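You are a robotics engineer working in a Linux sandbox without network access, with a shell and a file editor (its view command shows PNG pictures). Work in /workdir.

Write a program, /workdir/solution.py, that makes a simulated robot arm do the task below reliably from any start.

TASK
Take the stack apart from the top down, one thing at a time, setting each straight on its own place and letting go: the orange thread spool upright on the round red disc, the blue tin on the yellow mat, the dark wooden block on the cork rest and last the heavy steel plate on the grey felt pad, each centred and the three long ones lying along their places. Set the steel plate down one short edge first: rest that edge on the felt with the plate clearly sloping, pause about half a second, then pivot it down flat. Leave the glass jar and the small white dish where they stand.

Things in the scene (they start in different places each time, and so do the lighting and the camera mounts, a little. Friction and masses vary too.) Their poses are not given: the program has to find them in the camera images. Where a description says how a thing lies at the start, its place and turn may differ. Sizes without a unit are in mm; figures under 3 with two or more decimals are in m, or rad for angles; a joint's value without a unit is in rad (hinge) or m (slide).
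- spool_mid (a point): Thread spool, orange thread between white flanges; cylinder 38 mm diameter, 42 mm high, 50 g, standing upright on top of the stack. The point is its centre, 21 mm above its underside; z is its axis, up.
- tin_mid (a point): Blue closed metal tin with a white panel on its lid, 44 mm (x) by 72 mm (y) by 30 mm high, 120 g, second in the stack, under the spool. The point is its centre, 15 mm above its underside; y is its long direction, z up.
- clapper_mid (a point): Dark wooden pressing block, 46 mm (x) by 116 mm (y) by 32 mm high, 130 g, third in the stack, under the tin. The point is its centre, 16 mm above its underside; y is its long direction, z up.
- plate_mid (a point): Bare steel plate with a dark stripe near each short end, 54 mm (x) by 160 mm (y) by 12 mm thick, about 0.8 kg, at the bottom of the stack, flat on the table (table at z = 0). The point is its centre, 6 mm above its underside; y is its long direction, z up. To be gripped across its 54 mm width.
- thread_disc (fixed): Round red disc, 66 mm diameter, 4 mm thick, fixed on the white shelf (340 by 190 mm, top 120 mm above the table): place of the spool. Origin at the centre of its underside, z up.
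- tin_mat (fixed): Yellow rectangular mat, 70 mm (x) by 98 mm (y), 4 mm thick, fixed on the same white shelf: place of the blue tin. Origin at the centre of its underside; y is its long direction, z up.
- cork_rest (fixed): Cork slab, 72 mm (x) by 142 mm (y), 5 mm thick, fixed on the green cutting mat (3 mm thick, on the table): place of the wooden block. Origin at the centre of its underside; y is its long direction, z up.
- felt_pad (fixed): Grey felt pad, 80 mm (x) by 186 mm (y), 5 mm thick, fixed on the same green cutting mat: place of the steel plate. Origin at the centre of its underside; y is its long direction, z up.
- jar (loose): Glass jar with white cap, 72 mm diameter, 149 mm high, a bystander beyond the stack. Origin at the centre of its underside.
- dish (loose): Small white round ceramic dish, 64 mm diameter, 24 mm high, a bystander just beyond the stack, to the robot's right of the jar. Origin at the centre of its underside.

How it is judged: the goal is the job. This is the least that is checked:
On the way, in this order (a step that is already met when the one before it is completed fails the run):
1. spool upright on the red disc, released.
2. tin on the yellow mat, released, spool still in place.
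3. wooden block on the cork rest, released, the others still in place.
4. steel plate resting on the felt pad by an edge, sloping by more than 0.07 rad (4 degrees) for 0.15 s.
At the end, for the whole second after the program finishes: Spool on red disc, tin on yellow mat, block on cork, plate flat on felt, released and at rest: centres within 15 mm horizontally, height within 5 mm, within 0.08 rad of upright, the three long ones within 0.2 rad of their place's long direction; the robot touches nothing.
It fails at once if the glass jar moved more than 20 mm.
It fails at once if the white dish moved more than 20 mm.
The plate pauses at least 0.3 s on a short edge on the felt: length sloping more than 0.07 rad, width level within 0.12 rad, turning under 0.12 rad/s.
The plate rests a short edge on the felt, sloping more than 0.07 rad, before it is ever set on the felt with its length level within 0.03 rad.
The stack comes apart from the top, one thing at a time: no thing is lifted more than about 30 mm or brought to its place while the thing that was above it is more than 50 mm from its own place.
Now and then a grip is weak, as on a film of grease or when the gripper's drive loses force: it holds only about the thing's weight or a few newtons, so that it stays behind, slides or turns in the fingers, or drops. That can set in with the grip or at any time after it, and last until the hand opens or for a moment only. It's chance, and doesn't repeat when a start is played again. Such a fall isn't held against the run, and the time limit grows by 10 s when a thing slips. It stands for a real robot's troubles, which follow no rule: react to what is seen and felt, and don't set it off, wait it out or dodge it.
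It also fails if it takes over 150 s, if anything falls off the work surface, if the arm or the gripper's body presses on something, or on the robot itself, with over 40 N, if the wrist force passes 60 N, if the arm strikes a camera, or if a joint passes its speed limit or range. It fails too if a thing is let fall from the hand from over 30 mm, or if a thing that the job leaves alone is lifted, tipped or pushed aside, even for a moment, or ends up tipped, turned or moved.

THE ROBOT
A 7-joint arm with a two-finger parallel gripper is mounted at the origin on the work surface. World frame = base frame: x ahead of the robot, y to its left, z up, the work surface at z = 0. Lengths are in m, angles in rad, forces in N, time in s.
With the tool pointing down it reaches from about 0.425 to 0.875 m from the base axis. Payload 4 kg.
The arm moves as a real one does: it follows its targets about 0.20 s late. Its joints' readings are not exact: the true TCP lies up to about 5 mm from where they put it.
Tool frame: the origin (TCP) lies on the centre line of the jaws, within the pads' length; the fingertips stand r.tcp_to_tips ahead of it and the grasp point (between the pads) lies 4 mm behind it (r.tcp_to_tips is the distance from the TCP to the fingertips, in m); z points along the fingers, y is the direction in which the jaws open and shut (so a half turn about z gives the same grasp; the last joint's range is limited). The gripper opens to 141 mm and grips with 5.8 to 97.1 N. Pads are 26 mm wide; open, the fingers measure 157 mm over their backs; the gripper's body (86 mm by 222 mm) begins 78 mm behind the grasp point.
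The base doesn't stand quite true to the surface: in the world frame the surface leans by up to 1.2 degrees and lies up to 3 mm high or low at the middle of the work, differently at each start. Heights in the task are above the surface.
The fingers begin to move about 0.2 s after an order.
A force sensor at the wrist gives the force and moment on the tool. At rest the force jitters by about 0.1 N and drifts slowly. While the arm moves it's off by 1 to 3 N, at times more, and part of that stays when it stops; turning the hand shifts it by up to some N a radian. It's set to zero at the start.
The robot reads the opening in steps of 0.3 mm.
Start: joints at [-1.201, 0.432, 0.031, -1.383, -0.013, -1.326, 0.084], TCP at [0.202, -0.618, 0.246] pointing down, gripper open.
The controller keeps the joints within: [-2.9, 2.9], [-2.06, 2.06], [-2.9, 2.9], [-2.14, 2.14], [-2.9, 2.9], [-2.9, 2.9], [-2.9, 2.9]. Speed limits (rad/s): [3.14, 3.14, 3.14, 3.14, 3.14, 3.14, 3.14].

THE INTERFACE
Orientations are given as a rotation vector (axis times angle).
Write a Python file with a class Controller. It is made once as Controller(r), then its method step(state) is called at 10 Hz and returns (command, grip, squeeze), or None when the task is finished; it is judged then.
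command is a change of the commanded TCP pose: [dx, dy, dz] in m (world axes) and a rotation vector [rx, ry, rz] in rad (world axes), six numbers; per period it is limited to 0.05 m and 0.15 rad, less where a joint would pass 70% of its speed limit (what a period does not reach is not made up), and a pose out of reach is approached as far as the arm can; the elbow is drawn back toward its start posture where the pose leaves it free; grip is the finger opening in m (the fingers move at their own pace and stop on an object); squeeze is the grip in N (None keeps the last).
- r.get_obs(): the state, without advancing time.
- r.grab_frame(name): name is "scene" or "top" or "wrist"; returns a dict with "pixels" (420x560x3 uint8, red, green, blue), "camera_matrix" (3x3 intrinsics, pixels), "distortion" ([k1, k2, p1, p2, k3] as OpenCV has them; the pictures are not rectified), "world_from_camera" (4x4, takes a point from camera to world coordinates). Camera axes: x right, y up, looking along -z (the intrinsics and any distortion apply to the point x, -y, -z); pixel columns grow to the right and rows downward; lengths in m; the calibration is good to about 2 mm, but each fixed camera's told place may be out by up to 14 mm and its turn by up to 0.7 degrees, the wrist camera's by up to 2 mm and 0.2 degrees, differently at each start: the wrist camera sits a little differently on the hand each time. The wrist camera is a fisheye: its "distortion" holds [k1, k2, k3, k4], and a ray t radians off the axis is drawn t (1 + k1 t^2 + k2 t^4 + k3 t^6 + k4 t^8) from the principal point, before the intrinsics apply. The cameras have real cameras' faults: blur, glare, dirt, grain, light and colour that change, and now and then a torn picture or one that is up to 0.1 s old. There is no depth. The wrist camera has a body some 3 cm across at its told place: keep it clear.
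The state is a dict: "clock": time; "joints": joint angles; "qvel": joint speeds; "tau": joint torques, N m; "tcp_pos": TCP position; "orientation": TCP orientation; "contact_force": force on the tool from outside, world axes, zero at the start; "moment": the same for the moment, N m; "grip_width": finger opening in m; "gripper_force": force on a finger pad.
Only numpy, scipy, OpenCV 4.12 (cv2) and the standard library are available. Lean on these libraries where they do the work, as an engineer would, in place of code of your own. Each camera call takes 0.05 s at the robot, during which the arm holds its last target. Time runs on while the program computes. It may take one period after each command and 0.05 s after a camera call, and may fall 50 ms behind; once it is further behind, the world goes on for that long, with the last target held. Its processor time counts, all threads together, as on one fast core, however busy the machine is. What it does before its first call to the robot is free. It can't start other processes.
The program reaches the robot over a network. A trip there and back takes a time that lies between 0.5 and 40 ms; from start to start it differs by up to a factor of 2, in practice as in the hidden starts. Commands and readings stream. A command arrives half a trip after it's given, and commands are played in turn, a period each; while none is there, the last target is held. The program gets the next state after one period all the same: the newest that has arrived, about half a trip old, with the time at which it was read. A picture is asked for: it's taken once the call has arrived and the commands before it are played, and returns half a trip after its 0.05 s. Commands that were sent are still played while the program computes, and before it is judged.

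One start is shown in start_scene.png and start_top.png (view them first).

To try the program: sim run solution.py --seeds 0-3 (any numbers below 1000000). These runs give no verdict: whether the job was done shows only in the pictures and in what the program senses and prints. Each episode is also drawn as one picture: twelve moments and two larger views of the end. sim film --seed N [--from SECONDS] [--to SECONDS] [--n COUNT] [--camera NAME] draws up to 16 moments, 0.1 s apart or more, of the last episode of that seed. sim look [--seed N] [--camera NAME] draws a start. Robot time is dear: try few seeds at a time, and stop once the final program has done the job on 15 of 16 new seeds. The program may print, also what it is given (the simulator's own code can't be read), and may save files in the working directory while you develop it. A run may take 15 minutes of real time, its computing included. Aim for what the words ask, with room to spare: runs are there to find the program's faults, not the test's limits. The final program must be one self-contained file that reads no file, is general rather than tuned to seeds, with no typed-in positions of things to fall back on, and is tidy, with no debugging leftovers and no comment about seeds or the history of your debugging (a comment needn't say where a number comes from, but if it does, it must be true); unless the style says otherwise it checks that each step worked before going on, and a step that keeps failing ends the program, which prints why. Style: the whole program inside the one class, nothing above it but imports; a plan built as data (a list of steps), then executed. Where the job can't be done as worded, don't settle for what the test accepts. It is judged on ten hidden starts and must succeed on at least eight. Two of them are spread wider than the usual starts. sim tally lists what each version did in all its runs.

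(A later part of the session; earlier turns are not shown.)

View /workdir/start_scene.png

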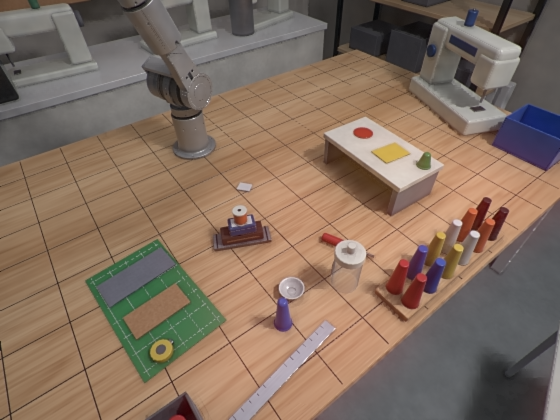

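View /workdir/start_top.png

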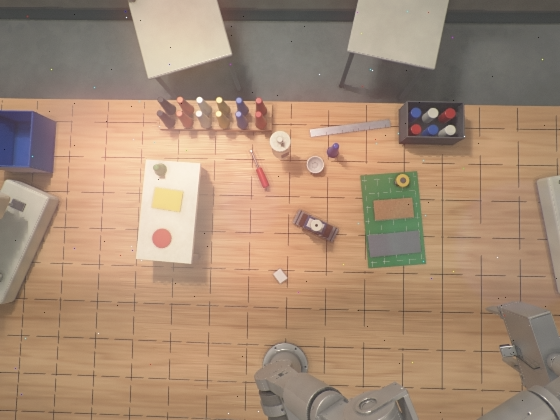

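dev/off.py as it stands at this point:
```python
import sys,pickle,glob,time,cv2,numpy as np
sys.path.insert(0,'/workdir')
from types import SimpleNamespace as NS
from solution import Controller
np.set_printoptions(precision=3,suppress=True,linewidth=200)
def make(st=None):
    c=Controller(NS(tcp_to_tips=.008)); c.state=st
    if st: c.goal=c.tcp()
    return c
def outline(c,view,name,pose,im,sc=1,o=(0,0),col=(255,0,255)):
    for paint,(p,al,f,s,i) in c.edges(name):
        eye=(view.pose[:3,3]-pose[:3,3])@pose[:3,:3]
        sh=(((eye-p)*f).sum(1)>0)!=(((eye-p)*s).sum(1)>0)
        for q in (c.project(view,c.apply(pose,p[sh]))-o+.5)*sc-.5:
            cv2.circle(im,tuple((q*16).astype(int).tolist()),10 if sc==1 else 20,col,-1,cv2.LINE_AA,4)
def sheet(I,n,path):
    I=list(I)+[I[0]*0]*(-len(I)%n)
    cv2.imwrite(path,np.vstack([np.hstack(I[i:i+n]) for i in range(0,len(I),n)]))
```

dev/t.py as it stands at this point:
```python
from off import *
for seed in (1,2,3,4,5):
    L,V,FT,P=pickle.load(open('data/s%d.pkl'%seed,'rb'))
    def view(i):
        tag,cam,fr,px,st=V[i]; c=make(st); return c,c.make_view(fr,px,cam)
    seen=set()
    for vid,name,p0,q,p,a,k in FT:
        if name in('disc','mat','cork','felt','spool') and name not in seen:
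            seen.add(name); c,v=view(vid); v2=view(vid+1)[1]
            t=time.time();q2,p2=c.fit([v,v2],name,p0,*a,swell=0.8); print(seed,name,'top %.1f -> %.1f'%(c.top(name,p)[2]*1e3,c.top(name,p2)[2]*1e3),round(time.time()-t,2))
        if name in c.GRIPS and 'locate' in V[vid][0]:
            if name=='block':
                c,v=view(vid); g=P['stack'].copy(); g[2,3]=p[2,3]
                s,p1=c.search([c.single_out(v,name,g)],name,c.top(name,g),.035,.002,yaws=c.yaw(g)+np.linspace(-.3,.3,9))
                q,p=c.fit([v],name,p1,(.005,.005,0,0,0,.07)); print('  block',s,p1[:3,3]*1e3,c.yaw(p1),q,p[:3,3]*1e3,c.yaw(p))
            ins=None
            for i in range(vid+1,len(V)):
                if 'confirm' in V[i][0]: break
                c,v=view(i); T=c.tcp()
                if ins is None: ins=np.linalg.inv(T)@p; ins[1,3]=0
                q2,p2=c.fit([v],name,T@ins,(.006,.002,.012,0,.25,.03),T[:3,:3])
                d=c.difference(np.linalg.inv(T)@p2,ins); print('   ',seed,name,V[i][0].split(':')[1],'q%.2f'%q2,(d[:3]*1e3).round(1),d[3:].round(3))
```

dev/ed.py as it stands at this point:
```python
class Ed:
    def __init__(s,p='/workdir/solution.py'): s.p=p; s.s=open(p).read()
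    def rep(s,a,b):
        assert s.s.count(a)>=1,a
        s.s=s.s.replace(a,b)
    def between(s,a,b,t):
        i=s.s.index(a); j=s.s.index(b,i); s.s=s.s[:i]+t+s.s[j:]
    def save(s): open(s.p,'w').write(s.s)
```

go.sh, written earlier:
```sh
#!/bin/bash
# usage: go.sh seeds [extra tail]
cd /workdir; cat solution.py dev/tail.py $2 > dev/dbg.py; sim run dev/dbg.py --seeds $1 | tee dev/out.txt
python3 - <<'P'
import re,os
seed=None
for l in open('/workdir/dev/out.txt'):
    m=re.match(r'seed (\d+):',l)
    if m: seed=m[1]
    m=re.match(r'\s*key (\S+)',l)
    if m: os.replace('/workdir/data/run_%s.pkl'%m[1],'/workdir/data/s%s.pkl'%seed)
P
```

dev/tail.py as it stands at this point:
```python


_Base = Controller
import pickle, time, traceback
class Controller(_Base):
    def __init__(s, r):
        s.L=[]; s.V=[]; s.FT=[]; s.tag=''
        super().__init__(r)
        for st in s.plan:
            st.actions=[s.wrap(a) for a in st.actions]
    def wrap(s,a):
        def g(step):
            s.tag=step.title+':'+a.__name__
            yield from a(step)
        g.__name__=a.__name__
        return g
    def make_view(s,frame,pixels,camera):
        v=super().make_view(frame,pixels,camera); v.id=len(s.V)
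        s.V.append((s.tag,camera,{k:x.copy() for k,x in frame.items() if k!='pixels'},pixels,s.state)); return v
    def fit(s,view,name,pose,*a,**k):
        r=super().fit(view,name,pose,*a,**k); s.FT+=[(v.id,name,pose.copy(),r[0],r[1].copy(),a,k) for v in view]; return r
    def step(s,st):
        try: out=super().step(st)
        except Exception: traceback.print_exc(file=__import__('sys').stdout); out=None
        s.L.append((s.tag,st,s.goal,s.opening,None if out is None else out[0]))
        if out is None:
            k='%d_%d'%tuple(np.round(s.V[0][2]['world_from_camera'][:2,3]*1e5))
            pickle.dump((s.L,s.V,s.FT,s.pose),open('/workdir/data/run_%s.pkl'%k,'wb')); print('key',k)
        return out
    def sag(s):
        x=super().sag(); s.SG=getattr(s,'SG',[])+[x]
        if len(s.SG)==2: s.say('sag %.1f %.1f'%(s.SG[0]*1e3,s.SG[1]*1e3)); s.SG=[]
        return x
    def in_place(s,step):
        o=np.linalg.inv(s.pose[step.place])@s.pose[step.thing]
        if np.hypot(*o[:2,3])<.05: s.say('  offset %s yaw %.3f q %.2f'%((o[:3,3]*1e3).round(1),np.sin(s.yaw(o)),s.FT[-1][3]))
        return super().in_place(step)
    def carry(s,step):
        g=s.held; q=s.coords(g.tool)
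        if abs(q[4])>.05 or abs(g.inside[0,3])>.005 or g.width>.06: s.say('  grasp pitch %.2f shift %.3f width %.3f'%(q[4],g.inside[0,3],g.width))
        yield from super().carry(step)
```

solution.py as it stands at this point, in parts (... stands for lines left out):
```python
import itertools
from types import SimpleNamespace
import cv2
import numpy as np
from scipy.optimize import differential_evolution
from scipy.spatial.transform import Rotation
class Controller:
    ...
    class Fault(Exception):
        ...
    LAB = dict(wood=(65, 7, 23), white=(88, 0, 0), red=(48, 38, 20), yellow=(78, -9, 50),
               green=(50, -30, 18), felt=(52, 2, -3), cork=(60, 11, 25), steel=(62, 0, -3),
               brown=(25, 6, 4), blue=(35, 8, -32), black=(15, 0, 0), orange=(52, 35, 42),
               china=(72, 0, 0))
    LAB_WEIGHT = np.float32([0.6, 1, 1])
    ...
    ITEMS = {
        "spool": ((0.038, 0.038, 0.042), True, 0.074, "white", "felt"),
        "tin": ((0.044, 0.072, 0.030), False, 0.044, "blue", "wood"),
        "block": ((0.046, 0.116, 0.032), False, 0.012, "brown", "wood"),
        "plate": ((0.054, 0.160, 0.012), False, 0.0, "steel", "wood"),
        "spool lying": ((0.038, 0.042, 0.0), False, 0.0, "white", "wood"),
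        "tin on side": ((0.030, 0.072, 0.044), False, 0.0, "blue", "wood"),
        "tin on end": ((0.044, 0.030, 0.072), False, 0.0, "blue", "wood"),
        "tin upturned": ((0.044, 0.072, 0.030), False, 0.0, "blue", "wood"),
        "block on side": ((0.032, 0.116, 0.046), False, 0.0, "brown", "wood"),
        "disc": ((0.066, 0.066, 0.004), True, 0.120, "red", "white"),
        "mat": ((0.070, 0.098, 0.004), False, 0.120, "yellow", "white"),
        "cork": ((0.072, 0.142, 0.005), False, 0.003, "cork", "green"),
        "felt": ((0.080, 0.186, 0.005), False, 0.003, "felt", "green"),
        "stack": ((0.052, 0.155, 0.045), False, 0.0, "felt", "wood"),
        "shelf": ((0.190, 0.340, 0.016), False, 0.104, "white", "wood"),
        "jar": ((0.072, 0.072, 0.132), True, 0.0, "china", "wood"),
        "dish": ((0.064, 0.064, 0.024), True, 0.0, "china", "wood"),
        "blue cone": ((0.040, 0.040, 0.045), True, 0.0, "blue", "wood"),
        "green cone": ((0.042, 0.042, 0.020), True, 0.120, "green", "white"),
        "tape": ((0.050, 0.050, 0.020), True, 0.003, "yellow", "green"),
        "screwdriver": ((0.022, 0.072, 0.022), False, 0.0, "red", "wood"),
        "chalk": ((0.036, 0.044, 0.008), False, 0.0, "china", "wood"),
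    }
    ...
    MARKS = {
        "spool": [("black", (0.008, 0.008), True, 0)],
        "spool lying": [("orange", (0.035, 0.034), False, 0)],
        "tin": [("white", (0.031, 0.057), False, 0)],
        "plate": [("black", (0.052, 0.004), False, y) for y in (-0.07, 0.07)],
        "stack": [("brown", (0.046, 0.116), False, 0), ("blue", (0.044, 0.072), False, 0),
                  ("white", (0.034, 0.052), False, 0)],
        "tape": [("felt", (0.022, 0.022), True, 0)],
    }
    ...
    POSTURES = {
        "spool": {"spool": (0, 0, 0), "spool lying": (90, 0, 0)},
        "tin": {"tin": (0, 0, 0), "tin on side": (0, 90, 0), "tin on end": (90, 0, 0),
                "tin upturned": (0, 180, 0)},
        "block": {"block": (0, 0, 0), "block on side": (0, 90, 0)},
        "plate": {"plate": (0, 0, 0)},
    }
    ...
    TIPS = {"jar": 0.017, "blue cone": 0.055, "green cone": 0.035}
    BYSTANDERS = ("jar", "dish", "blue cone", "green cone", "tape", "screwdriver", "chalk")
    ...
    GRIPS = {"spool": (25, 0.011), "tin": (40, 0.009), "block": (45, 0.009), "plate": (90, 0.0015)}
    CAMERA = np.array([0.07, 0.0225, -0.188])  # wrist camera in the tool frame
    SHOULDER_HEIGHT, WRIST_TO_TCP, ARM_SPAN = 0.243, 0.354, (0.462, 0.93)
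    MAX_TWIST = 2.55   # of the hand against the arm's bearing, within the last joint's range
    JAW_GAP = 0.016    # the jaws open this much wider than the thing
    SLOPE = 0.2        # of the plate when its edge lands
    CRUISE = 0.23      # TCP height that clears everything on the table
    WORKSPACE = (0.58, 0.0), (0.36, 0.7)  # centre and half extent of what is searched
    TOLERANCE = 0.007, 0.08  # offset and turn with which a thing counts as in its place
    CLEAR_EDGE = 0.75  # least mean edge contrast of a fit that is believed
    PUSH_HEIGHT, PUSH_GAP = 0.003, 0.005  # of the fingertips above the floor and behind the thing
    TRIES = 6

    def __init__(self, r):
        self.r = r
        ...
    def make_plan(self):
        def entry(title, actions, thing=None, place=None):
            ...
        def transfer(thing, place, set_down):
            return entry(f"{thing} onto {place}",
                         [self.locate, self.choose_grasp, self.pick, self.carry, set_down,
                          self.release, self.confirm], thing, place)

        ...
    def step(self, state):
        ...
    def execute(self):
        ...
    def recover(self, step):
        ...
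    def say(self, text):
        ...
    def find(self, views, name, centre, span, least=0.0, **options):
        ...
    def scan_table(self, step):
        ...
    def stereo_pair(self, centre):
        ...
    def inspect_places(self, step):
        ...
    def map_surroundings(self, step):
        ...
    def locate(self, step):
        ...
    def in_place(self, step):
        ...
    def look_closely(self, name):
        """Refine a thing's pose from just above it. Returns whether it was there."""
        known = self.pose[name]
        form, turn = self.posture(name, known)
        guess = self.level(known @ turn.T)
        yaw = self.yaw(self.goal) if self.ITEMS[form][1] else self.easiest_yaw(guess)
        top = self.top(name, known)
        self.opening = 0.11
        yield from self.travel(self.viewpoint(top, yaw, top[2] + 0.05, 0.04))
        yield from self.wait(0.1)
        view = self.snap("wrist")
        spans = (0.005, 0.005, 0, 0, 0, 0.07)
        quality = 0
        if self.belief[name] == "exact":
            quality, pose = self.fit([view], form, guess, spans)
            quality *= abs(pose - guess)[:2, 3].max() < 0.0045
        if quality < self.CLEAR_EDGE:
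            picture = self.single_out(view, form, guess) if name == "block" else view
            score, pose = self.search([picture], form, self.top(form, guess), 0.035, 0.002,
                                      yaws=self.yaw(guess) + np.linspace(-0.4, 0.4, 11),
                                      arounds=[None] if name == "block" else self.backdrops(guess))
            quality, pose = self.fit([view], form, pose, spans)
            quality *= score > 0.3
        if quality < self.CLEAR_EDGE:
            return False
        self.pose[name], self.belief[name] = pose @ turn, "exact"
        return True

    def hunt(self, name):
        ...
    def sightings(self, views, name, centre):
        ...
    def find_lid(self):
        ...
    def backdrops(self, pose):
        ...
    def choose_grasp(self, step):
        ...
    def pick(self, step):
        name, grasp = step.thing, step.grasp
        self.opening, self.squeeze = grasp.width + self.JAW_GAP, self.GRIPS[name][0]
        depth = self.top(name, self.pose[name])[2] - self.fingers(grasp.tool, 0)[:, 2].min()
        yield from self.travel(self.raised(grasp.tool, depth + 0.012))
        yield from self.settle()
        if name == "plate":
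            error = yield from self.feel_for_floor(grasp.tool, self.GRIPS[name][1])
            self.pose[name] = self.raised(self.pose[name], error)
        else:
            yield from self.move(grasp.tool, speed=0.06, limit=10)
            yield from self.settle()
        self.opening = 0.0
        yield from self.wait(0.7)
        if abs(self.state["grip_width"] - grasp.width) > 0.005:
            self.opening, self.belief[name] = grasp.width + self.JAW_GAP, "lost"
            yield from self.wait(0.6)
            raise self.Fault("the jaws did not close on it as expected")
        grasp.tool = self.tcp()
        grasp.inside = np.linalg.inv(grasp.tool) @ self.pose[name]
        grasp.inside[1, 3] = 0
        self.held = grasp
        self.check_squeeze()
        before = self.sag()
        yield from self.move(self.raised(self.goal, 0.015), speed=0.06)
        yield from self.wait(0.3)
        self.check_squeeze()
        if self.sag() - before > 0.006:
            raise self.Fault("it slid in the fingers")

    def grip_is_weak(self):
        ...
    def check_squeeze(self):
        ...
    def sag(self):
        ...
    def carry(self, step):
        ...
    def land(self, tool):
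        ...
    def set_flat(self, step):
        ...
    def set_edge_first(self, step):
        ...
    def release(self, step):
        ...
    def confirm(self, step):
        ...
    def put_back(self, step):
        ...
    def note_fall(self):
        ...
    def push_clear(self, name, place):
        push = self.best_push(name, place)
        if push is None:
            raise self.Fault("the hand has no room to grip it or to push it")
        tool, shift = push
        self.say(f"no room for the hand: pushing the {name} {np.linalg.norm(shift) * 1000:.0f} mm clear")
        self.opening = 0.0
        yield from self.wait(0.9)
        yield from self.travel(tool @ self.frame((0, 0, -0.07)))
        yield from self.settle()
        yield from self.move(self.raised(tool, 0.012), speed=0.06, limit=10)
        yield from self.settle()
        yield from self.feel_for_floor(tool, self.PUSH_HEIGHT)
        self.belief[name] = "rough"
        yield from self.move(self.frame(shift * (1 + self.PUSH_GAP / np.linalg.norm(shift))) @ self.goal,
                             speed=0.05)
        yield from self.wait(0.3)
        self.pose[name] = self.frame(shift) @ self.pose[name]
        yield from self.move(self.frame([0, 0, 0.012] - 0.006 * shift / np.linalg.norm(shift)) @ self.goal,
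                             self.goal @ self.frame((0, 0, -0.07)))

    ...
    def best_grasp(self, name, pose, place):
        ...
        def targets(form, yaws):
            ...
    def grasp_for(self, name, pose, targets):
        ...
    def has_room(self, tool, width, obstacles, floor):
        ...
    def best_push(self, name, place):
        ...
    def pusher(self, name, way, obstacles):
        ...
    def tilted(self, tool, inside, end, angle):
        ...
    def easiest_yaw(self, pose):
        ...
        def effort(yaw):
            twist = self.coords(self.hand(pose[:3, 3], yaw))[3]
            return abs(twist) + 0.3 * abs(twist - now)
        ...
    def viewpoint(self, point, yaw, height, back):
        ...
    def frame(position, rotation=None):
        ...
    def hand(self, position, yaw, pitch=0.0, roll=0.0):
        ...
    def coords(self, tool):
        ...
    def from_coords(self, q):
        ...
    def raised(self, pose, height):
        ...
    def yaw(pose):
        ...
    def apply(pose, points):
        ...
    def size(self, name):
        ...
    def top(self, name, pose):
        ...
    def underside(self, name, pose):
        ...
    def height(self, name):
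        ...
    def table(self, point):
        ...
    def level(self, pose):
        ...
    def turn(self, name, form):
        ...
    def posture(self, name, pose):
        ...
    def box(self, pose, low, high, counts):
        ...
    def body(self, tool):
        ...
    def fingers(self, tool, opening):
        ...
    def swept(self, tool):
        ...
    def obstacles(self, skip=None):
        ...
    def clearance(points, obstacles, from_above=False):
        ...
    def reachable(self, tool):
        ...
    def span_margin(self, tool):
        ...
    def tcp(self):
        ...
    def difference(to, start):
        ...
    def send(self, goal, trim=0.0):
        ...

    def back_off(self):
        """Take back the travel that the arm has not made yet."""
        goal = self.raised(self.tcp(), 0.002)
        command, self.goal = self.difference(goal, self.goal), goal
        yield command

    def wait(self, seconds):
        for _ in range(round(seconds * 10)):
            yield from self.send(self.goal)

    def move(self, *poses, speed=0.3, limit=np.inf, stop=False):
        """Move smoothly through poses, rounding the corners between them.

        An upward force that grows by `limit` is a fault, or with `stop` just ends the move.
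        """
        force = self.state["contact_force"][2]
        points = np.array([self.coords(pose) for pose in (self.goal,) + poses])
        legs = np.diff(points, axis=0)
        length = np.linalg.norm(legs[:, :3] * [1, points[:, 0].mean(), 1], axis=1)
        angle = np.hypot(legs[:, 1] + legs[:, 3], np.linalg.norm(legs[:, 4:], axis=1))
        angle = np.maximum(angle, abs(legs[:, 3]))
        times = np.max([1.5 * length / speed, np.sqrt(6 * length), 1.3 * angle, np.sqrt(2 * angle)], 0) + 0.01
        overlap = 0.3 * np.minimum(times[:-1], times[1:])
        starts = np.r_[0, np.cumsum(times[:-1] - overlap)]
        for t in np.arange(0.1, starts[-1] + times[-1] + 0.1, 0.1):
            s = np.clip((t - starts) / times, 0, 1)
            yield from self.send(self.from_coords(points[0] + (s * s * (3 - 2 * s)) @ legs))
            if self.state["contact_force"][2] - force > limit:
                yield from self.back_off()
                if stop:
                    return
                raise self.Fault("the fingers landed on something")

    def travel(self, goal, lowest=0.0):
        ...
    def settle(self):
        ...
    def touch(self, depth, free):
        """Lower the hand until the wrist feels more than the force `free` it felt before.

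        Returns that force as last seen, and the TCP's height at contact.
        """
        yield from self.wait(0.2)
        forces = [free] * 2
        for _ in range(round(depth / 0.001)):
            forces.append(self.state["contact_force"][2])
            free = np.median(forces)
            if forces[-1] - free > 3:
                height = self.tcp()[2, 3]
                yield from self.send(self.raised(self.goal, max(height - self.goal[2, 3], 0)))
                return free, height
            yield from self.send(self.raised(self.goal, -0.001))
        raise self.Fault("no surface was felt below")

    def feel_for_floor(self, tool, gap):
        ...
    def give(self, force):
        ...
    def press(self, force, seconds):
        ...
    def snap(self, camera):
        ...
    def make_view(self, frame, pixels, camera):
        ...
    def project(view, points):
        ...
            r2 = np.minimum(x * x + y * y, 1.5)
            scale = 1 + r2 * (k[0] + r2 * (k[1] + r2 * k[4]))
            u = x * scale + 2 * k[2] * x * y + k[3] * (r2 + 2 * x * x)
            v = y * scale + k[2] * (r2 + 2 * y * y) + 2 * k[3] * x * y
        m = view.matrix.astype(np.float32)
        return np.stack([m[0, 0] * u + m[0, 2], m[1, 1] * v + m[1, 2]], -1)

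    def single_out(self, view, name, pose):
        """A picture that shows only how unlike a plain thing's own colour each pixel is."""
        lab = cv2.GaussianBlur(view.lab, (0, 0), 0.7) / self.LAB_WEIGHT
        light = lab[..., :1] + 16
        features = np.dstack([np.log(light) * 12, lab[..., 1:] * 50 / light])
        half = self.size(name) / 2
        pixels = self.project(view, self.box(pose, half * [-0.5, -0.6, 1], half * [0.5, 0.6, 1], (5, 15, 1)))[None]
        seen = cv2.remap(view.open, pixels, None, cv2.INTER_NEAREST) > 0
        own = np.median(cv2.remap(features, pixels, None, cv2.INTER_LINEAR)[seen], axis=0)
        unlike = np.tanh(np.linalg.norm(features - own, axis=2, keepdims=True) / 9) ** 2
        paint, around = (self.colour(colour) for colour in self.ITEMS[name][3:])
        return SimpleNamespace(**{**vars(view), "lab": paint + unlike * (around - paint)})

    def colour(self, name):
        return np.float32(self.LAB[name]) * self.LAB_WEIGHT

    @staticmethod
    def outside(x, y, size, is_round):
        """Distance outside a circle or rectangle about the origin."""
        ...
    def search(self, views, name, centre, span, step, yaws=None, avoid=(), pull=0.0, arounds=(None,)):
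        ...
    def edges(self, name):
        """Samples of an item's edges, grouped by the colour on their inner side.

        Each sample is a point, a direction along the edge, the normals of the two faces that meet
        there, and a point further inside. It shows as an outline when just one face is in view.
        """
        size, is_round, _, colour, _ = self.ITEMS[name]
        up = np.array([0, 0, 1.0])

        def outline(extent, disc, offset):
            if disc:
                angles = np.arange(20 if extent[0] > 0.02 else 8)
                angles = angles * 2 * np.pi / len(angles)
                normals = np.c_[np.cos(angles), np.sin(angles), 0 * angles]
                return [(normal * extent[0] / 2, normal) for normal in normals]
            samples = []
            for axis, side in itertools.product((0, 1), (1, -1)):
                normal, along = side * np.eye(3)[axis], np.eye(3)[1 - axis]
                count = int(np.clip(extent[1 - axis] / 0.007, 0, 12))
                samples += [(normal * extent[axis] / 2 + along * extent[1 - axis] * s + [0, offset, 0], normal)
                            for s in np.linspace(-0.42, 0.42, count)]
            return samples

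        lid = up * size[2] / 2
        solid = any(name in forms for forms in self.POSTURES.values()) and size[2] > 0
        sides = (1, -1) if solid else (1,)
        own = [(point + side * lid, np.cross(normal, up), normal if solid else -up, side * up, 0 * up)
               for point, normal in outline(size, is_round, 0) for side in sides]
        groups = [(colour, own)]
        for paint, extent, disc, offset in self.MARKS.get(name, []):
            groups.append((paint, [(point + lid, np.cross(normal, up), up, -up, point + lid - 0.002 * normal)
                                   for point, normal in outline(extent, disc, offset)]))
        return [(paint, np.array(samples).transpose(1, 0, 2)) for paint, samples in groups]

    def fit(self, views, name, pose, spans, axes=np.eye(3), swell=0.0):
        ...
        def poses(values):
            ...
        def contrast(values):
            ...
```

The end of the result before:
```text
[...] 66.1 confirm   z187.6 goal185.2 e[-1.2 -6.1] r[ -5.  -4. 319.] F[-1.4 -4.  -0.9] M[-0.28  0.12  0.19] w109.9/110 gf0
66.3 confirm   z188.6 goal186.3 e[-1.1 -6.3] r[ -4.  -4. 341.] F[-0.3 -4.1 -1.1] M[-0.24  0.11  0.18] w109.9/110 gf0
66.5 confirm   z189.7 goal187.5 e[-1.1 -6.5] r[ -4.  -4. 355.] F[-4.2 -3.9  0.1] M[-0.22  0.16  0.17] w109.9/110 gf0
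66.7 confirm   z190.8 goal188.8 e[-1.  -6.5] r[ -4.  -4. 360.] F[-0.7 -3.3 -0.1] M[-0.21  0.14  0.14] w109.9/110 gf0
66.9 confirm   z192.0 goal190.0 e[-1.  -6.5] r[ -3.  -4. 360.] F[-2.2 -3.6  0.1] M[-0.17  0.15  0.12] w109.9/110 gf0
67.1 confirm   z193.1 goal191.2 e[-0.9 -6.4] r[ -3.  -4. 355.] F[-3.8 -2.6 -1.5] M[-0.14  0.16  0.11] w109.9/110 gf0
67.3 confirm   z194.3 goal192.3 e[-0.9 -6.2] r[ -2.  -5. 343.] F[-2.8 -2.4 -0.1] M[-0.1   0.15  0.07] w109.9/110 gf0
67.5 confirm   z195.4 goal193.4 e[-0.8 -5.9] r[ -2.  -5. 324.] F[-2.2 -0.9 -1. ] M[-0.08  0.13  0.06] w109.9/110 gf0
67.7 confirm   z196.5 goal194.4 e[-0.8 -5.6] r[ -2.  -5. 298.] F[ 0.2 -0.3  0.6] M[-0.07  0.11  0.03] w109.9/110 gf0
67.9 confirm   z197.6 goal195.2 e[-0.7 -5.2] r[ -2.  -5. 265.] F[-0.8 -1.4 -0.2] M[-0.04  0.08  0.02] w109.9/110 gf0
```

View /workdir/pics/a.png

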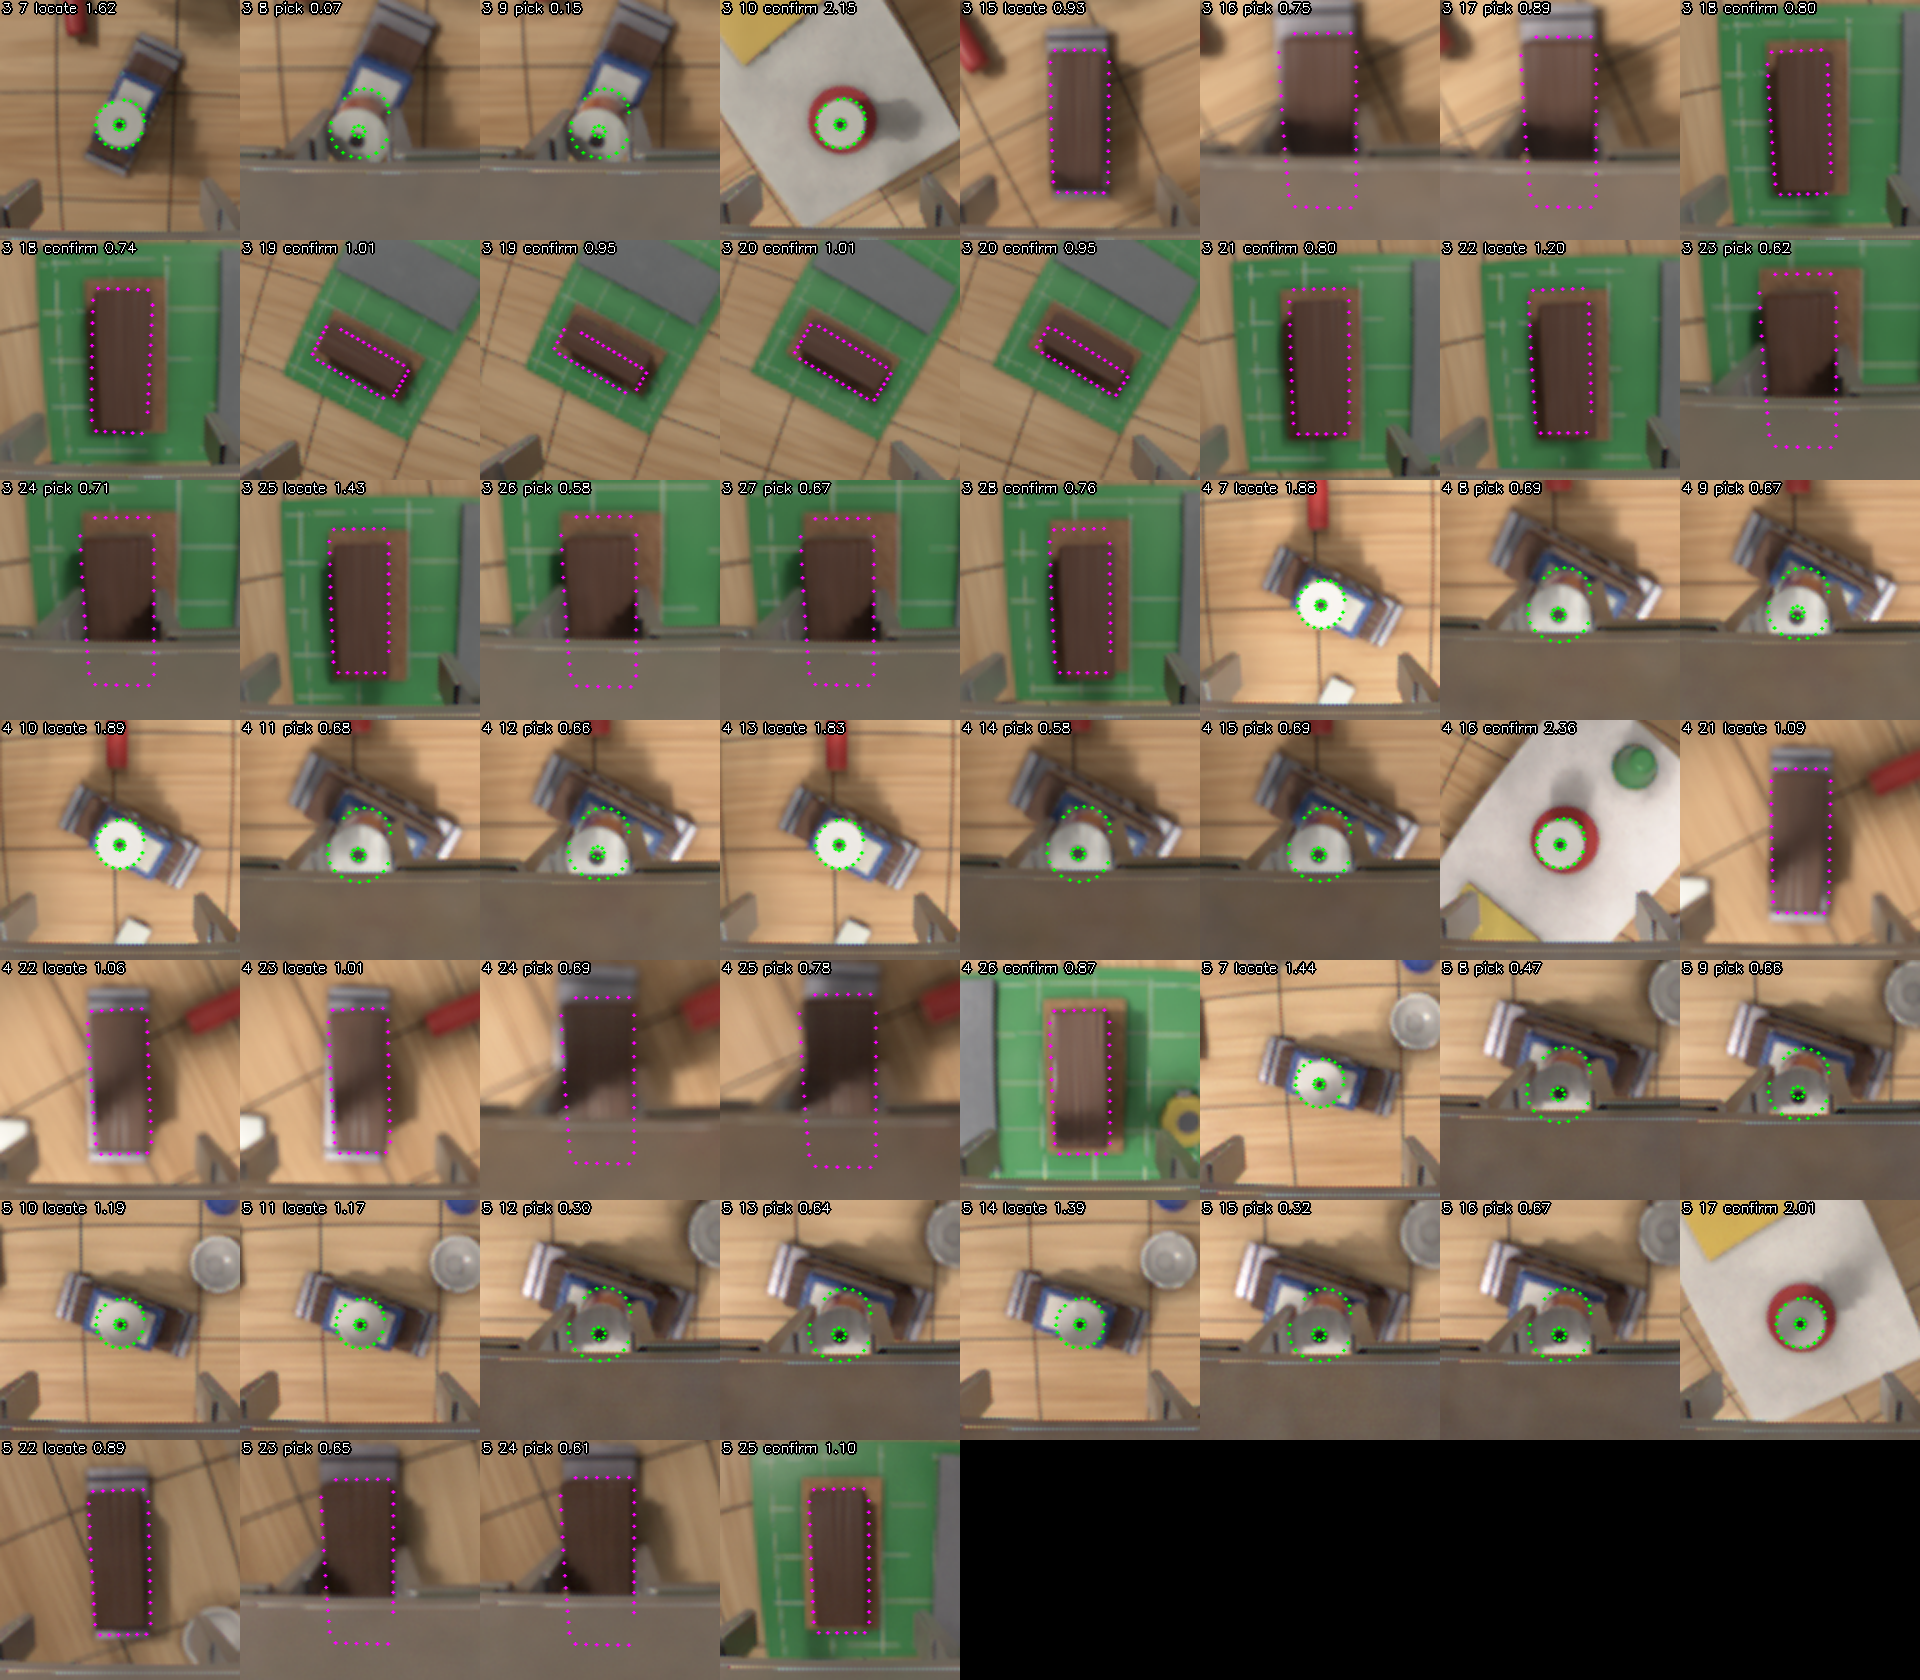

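```bash
cd /workdir; cat > dev/t.py <<'E'
from off import *
import copy
def so(c,view,name,pose,kL,sat,pw):
    lab=view.lab/c.LAB_WEIGHT; light=lab[...,:1]+16
    F=np.dstack([np.log(light)*kL,cv2.GaussianBlur(lab[...,1:]*50/light,(0,0),.6)])
    half=c.size(name)/2
    px=c.project(view,c.box(pose,half*[-.5,-.6,1],half*[.5,.6,1],(5,15,1)))[None]
    own=np.median(cv2.remap(F,px,None,1)[0],0); d=F-own
    d[...,0]=np.maximum(d[...,0],d[...,0]*0.3) 
    u=np.tanh(np.linalg.norm(d,axis=2,keepdims=True)/sat)**pw
    p,a=c.colour('brown'),c.colour('wood')
    return NS(**{**vars(view),'lab':p+u*(a-p)})
var=[None,(30,15,1),(30,12,2),(15,12,2),(45,18,1)]
rows=[]
for seed in (1,2,3,4,5):
    L,V,FT,P=pickle.load(open('data/s%d.pkl'%seed,'rb')); seen=set(); n=0
    for vid,name,p0,q,p,a,k in FT:
        tag=V[vid][0]
        if name!='block' or vid in seen or 'pick' in tag or (seed,vid) in((3,19),(3,20),(3,22),(3,28),(4,22),(4,23)): continue
        seen.add(vid); _,cam,fr,px,st=V[vid]; c=make(st); v=c.make_view(fr,px,cam)
        g=(P['stack'] if np.linalg.norm((p-P['stack'])[:2,3])<.06 else P['cork']).copy(); g[2,3]=p[2,3]
        row=[]
        for w in var:
            pic=so(c,v,name,g,*w) if w else v
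            s,p1=c.search([pic if w else c.single_out(v,name,g)],name,c.top(name,g),.035,.002,yaws=c.yaw(g)+np.linspace(-.4,.4,11))
            q2,p2=c.fit([pic],name,p1,(.005,.005,0,0,0,.07))
            o=c.project(v,p[:3,3]).astype(int)-[25,48]; 
            row.append('%.2f %.2f %s %.2f'%(s,q2,((p2-g)[:2,3]*1e3).round(1),c.yaw(p2)-c.yaw(g)))
            im=cv2.resize(px[o[1]:o[1]+96,o[0]:o[0]+50,::-1] if w!=var[1] else cv2.cvtColor(np.uint8(pic.lab[o[1]:o[1]+96,o[0]:o[0]+50,0]*5),8),None,fx=2.5,fy=2.5,interpolation=cv2.INTER_CUBIC); outline(c,v,name,p2,im,2.5,o); rows.append(im)
        print(seed,vid,' | '.join(row))
sheet(rows,15,'pics/a.png')
E
OMP_NUM_THREADS=1 python3 dev/t.py
```

View /workdir/pics/a.png

```text
1 17 0.88 1.34 [ 0.5 -0.7] -0.01 | 0.88 1.43 [ 0.2 -1. ] -0.02 | 0.88 1.49 [ 0.4 -0.9] -0.02 | 0.85 1.25 [ 0.6 -0.6] -0.02 | 0.88 1.48 [ 0.3 -1.1] -0.02
1 21 0.87 1.35 [ -1.  -14.7] -0.04 | 0.85 1.32 [ -0.6 -15. ] -0.04 | 0.84 1.48 [ -0.7 -14.9] -0.04 | 0.84 1.37 [ -1.  -14.5] -0.03 | 0.83 1.29 [ -0.4 -15.3] -0.05
2 17 0.71 1.17 [ 4.4 -5. ] 0.04 | 0.79 1.12 [ 4.5 -3. ] 0.04 | 0.83 1.28 [ 4.1 -2.5] 0.04 | 0.71 0.66 [ 3.9 -5. ] 0.08 | 0.84 1.31 [ 4.3 -2.9] 0.03
2 21 0.81 1.10 [5.1 7.3] -0.03 | 0.82 1.18 [4.7 6.3] -0.03 | 0.85 1.34 [4.8 6.2] -0.04 | 0.81 1.25 [4.8 6.7] -0.04 | 0.84 1.25 [ 3.3 -0.1] -0.04
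3 15 0.76 0.93 [-1.4 -3.7] -0.01 | 0.79 1.23 [-2.   0.5] -0.02 | 0.76 1.27 [-1.8  0.2] -0.02 | 0.71 1.12 [-1.7  0.6] -0.03 | 0.78 1.17 [-2.   0.3] -0.02
3 18 0.83 0.73 [-0.7 -0.2] -0.05 | 0.86 1.15 [-0.9 -0.4] -0.04 | 0.82 1.07 [-2.4 -0.1] 0.00 | 0.77 1.06 [-1.7  7. ] 0.01 | 0.87 1.12 [-0.6 -0.4] -0.05
3 21 0.85 0.80 [2.4 7. ] -0.01 | 0.86 1.16 [2.  4.8] -0.00 | 0.83 1.19 [-2.9  5.2] -0.01 | 0.79 1.26 [-2.8  5.3] 0.00 | 0.86 1.11 [2.1 4.8] -0.01
3 25 0.85 1.43 [-2.2 10.3] 0.00 | 0.87 1.57 [-2.1  8.3] 0.01 | 0.85 1.63 [-1.8  8.5] 0.00 | 0.80 1.58 [-2.1  8.1] 0.01 | 0.88 1.57 [-3.4 -0.8] 0.00
4 21 0.77 1.09 [4.8 0. ] -0.01 | 0.72 1.08 [ 4.2 -3.3] 0.01 | 0.72 1.06 [ 4.7 -2.2] 0.01 | 0.73 1.01 [ 1.7 -0.9] -0.09 | 0.68 1.02 [ 4.2 -3.3] 0.01
4 26 0.88 0.87 [ 1.4 -1.6] 0.01 | 0.85 1.27 [-2.4 -1.8] 0.00 | 0.83 1.27 [-2.   1.3] 0.00 | 0.83 1.33 [-1.4  5.8] 0.00 | 0.82 1.20 [-2.1  1.1] 0.00
5 22 0.70 0.89 [ 2.1 -2. ] 0.02 | 0.78 1.23 [ 0.2 -2.6] 0.06 | 0.75 1.31 [ 0.3 -2.3] 0.06 | 0.65 1.10 [-0.  -1.9] 0.05 | 0.80 1.22 [ 0.6 -2.7] 0.06
5 25 0.87 1.10 [ 1.8 -0.5] 0.00 | 0.86 1.31 [ 2.  -0.7] 0.01 | 0.85 1.40 [ 2.  -0.5] 0.01 | 0.82 1.19 [ 2.  -0.3] 0.01 | 0.86 1.30 [ 2.1 -0.9] 0.01
```

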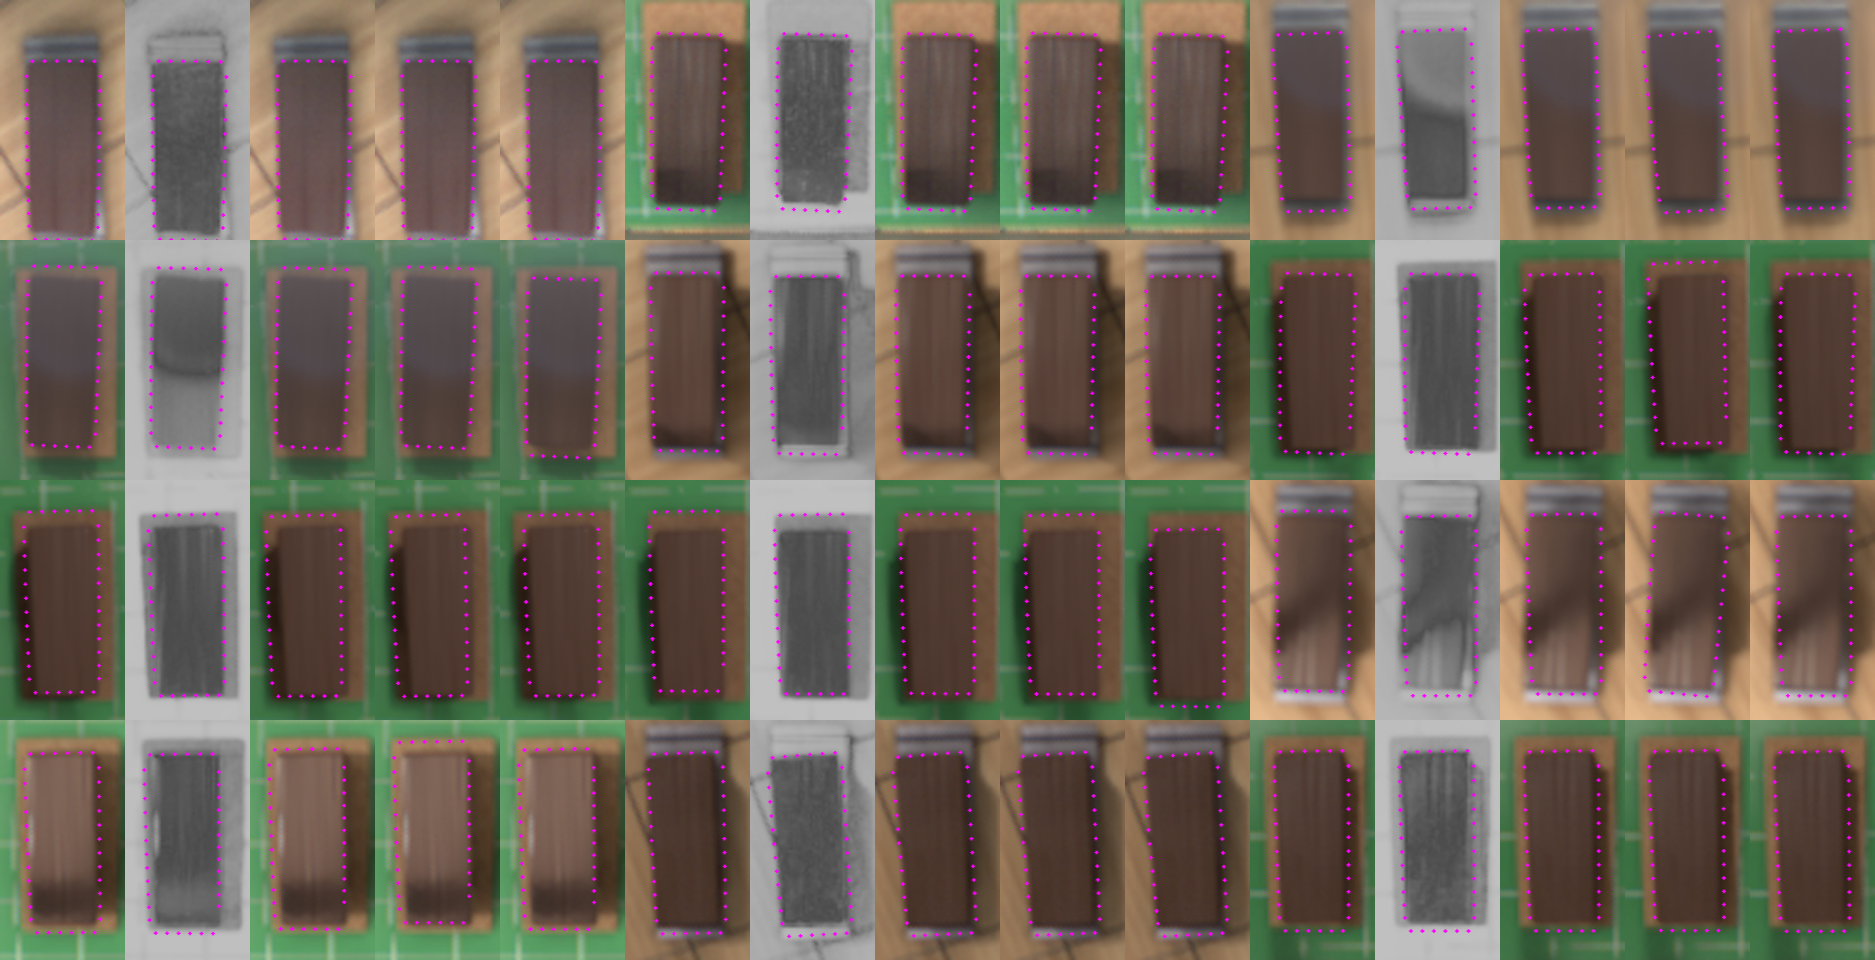

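```bash
cd /workdir; cat > dev/t2.py <<'E'
from off import *
exec(open('dev/t.py').read().split('var=')[0])
D={}
for seed in (1,2,3,4,5):
    L,V,FT,P=pickle.load(open('data/s%d.pkl'%seed,'rb')); seen=set()
    for vid,name,p0,q,p,a,k in FT:
        tag=V[vid][0]
        if name not in('block','plate','tin') or vid in seen or 'pick' in tag or (seed==3 and 18<vid<29) or (seed,vid) in((4,22),(4,23),(1,28),(1,17)): continue
        seen.add(vid); _,cam,fr,px,st=V[vid]; c=make(st); v=c.make_view(fr,px,cam)
        if name=='block': v=so(c,v,name,p,45,18,1)
        it=c.ITEMS[name]; res={}
        for dx in (0,-.0015,-.003,-.0045):
            for dy in (0,-.002,-.004,-.006,-.008):
                c.ITEMS=dict(c.ITEMS); c.ITEMS[name]=((it[0][0]+dx,it[0][1]+dy,it[0][2]),)+it[1:]
                res[dx,dy]=c.fit([v],name,p,(.004,.004,0,0,0,.05))[0]
        b=max(res,key=res.get); print(name,seed,vid,b,'%.2f -> %.2f'%(res[0,0],res[b]))
E
OMP_NUM_THREADS=1 python3 dev/t2.py | sort
```

```text
block 1 21 (-0.003, -0.002) 1.30 -> 1.36
block 2 17 (-0.0045, 0) 1.28 -> 1.34
block 2 21 (-0.0015, -0.006) 1.23 -> 1.27
block 3 15 (-0.003, 0) 1.17 -> 1.39
block 3 18 (-0.0015, -0.004) 1.08 -> 1.16
block 4 21 (0, -0.006) 1.03 -> 1.06
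block 4 26 (0, -0.004) 1.20 -> 1.21
block 5 22 (-0.0045, -0.006) 1.23 -> 1.42
block 5 25 (-0.0045, -0.006) 1.30 -> 1.41
plate 1 22 (0, -0.002) 1.42 -> 1.42
plate 2 22 (0, 0) 1.21 -> 1.21
plate 2 28 (0, -0.002) 1.33 -> 1.35
plate 3 29 (0, 0) 1.37 -> 1.37
plate 3 30 (0, 0) 1.31 -> 1.31
plate 3 33 (-0.0015, -0.002) 1.12 -> 1.16
plate 4 27 (0, 0) 1.33 -> 1.33
plate 4 30 (0, 0) 1.50 -> 1.50
plate 5 26 (0, 0) 1.41 -> 1.41
plate 5 29 (-0.0015, 0) 1.40 -> 1.46
tin 1 12 (-0.003, 0) 2.11 -> 2.16
tin 1 16 (-0.0015, -0.002) 2.41 -> 2.47
tin 2 12 (-0.003, 0) 1.93 -> 1.98
tin 2 16 (-0.003, -0.002) 2.00 -> 2.18
tin 3 11 (-0.0015, 0) 2.15 -> 2.17
tin 3 14 (-0.0015, -0.002) 2.46 -> 2.53
tin 4 17 (-0.0015, 0) 1.99 -> 2.03
tin 4 20 (-0.0015, -0.002) 2.30 -> 2.37
tin 5 18 (-0.0015, -0.002) 2.14 -> 2.18
tin 5 21 (-0.003, -0.004) 2.53 -> 2.65
```

```bash
cd /workdir; python3 - <<'E'
import sys; sys.path.insert(0,'dev')
from ed import Ed
e=Ed()
e.between("    def single_out","    def colour(self",'''    def single_out(self, view, name, pose):
        """A picture that shows only how unlike a plain thing's own colour each pixel is."""
        lab = view.lab / self.LAB_WEIGHT
        light = lab[..., :1] + 16
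        features = np.dstack([45 * np.log(light), cv2.GaussianBlur(50 * lab[..., 1:] / light, (0, 0), 0.6)])
        half = self.size(name) / 2
        face = self.box(pose, half * [-0.5, -0.6, 1], half * [0.5, 0.6, 1], (5, 15, 1))
        features -= np.median(cv2.remap(features, self.project(view, face[None]), None, cv2.INTER_LINEAR)[0], 0)
        features[..., 0] = np.maximum(features[..., 0], 0.3 * features[..., 0])  # shade counts for little
        unlike = np.tanh(np.linalg.norm(features, axis=2, keepdims=True) / 18)
        paint, around = (self.colour(colour) for colour in self.ITEMS[name][3:])
        return SimpleNamespace(**{**vars(view), "lab": paint + unlike * (around - paint)})

''')
e.rep('''        up = np.array([0, 0, 1.0])
''','''        if colour == "brown":  # the dark block's outline shows this much inside its true size
            size = np.subtract(size, (0.003, 0.004, 0))
        up = np.array([0, 0, 1.0])
''')
e.rep('''        spans = (0.005, 0.005, 0, 0, 0, 0.07)
''','''        if name == "block":
            view = self.single_out(view, form, guess)
        spans = (0.005, 0.005, 0, 0, 0, 0.07)
''')
e.rep('''            picture = self.single_out(view, form, guess) if name == "block" else view
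''','')
e.rep("self.search([picture], form","self.search([view], form")
e.between('''        self.opening = 0.0
        yield from self.wait(0.7)''','    def carry(','''        yield from self.close_on(grasp)
        grasp.tool = self.tcp()
        grasp.inside = np.linalg.inv(grasp.tool) @ self.pose[name]
        grasp.inside[1, 3] = 0
        self.held = grasp

    def close_on(self, grasp):
        """Close the jaws, again if need be, until they hold the thing firmly."""
        for _ in range(3):
            self.opening = 0.0
            yield from self.wait(0.8)
            fits = abs(self.state["grip_width"] - grasp.width) < 0.005
            if fits and not self.grip_is_weak():
                return
            self.opening = grasp.width + self.JAW_GAP
            yield from self.wait(0.6)
            if not fits:
                self.belief[grasp.name] = "lost"
                raise self.Fault("the jaws did not close on it as expected")
            self.say(f"weak grip on the {grasp.name}: gripping again")
        raise self.Fault("the grip stays weak")

    def grip_is_weak(self):
        return self.state["gripper_force"] < 0.5 * self.squeeze

    def lift(self, step):
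        """Lift the thing straight off what it stood on, giving up at once if the grip fails."""
        for command in itertools.chain(self.move(self.raised(self.goal, 0.018), speed=0.06), self.wait(0.2)):
            yield command
            if self.grip_is_weak():
                raise self.Fault("the grip lost its force")

''')
e.rep("self.pick, self.carry, set_down,\n                          self.release","self.pick, self.lift, self.carry,\n                          set_down, self.release")
e.rep("            return abs(twist) + 0.3 * abs(twist - now)","            return abs(twist - now) + 0.3 * abs(twist) + 9 * (abs(twist) > self.MAX_TWIST - 0.15)")
e.rep("TOLERANCE = 0.007","TOLERANCE = 0.008")
e.rep('''    def wait(self''','''    def drift(self):
        """A trim that keeps a slow vertical move on its line."""
        return 0.15 * np.clip(self.difference(self.goal, self.tcp()), -0.005, 0.005) * [1, 1, 0, 0, 0, 0]

    def wait(self''')
e.rep('''            yield from self.send(self.from_coords(points[0] + (s * s * (3 - 2 * s)) @ legs))
''','''            yield from self.send(self.from_coords(points[0] + (s * s * (3 - 2 * s)) @ legs),
                                 self.drift() if plumb else 0.0)
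''')
e.rep('''        overlap = 0.3''','''        plumb = limit < np.inf and abs(legs[:, :2]).max() < 0.001
        overlap = 0.3''')
e.rep("self.raised(self.goal, -0.001))\n        raise","self.raised(self.goal, -0.001), self.drift())\n        raise")
e.save()
e=Ed('/workdir/dev/tail.py'); e.between("    def sag(s)","    def in_place",""); e.save()
E
cat > dev/drop.py <<'E'


_Dbg = Controller
class Controller(_Dbg):
    "opens the hand part way through the first carry of the chosen things"
    DROP = {'spool':0.6,'tin':0.6,'block':0.5,'plate':0.5}
    def step(s,st):
        out=super().step(st)
        s.used=getattr(s,'used',set()); s.n=getattr(s,'n',0)
        g=s.held
        if g and g.name in s.DROP and g.name not in s.used and s.tag.endswith('carry'):
            a=np.linalg.norm(st['tcp_pos'][:2]-g.tool[:2,3]); b=np.linalg.norm(st['tcp_pos'][:2]-g.target[:2,3])
            if a/(a+b)>s.DROP[g.name]-0.45: s.used.add(g.name); s.n=2; s.w=g.width; s.say('FORCED DROP')
        if s.n>0 and out: s.n-=1; return out[0],s.w+0.012,out[2]
        return out
E
dev/go.sh 1 dev/drop.py
```

```text
seed 1: ran (91.83 s, 6.53 s of it while the program computed)
  peaks (forces smoothed over 0.04 s; joint_speed as a share of its limit): {'wrist_N': 20.3, 'joint_speed': 0.39}
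  printed:
    [ 14.9 s] survey: done
    [ 22.1 s] FORCED DROP
    [ 22.7 s] spool onto disc: it slipped out of the hand
    [ 29.4 s] found the spool lying
    [ 34.8 s] spool onto disc: the jaws did not close on it as expected
    [ 43.2 s] found the spool lying
    [ 48.7 s] spool onto disc: the jaws did not close on it as expected
    [ 57.0 s] found the spool lying
    [ 62.5 s] spool onto disc: the jaws did not close on it as expected
    [ 70.8 s] found the spool lying
    [ 76.3 s] spool onto disc: the jaws did not close on it as expected
    [ 84.5 s] found the spool lying
    [ 90.0 s] spool onto disc: the jaws did not close on it as expected
    [ 90.5 s] giving up: 'spool onto disc' failed 6 times, last because the jaws did not close on it as expected
    key 46137_809
seed 1 drawn, picture: /workdir/pics/film_15_1.png
1 run
```

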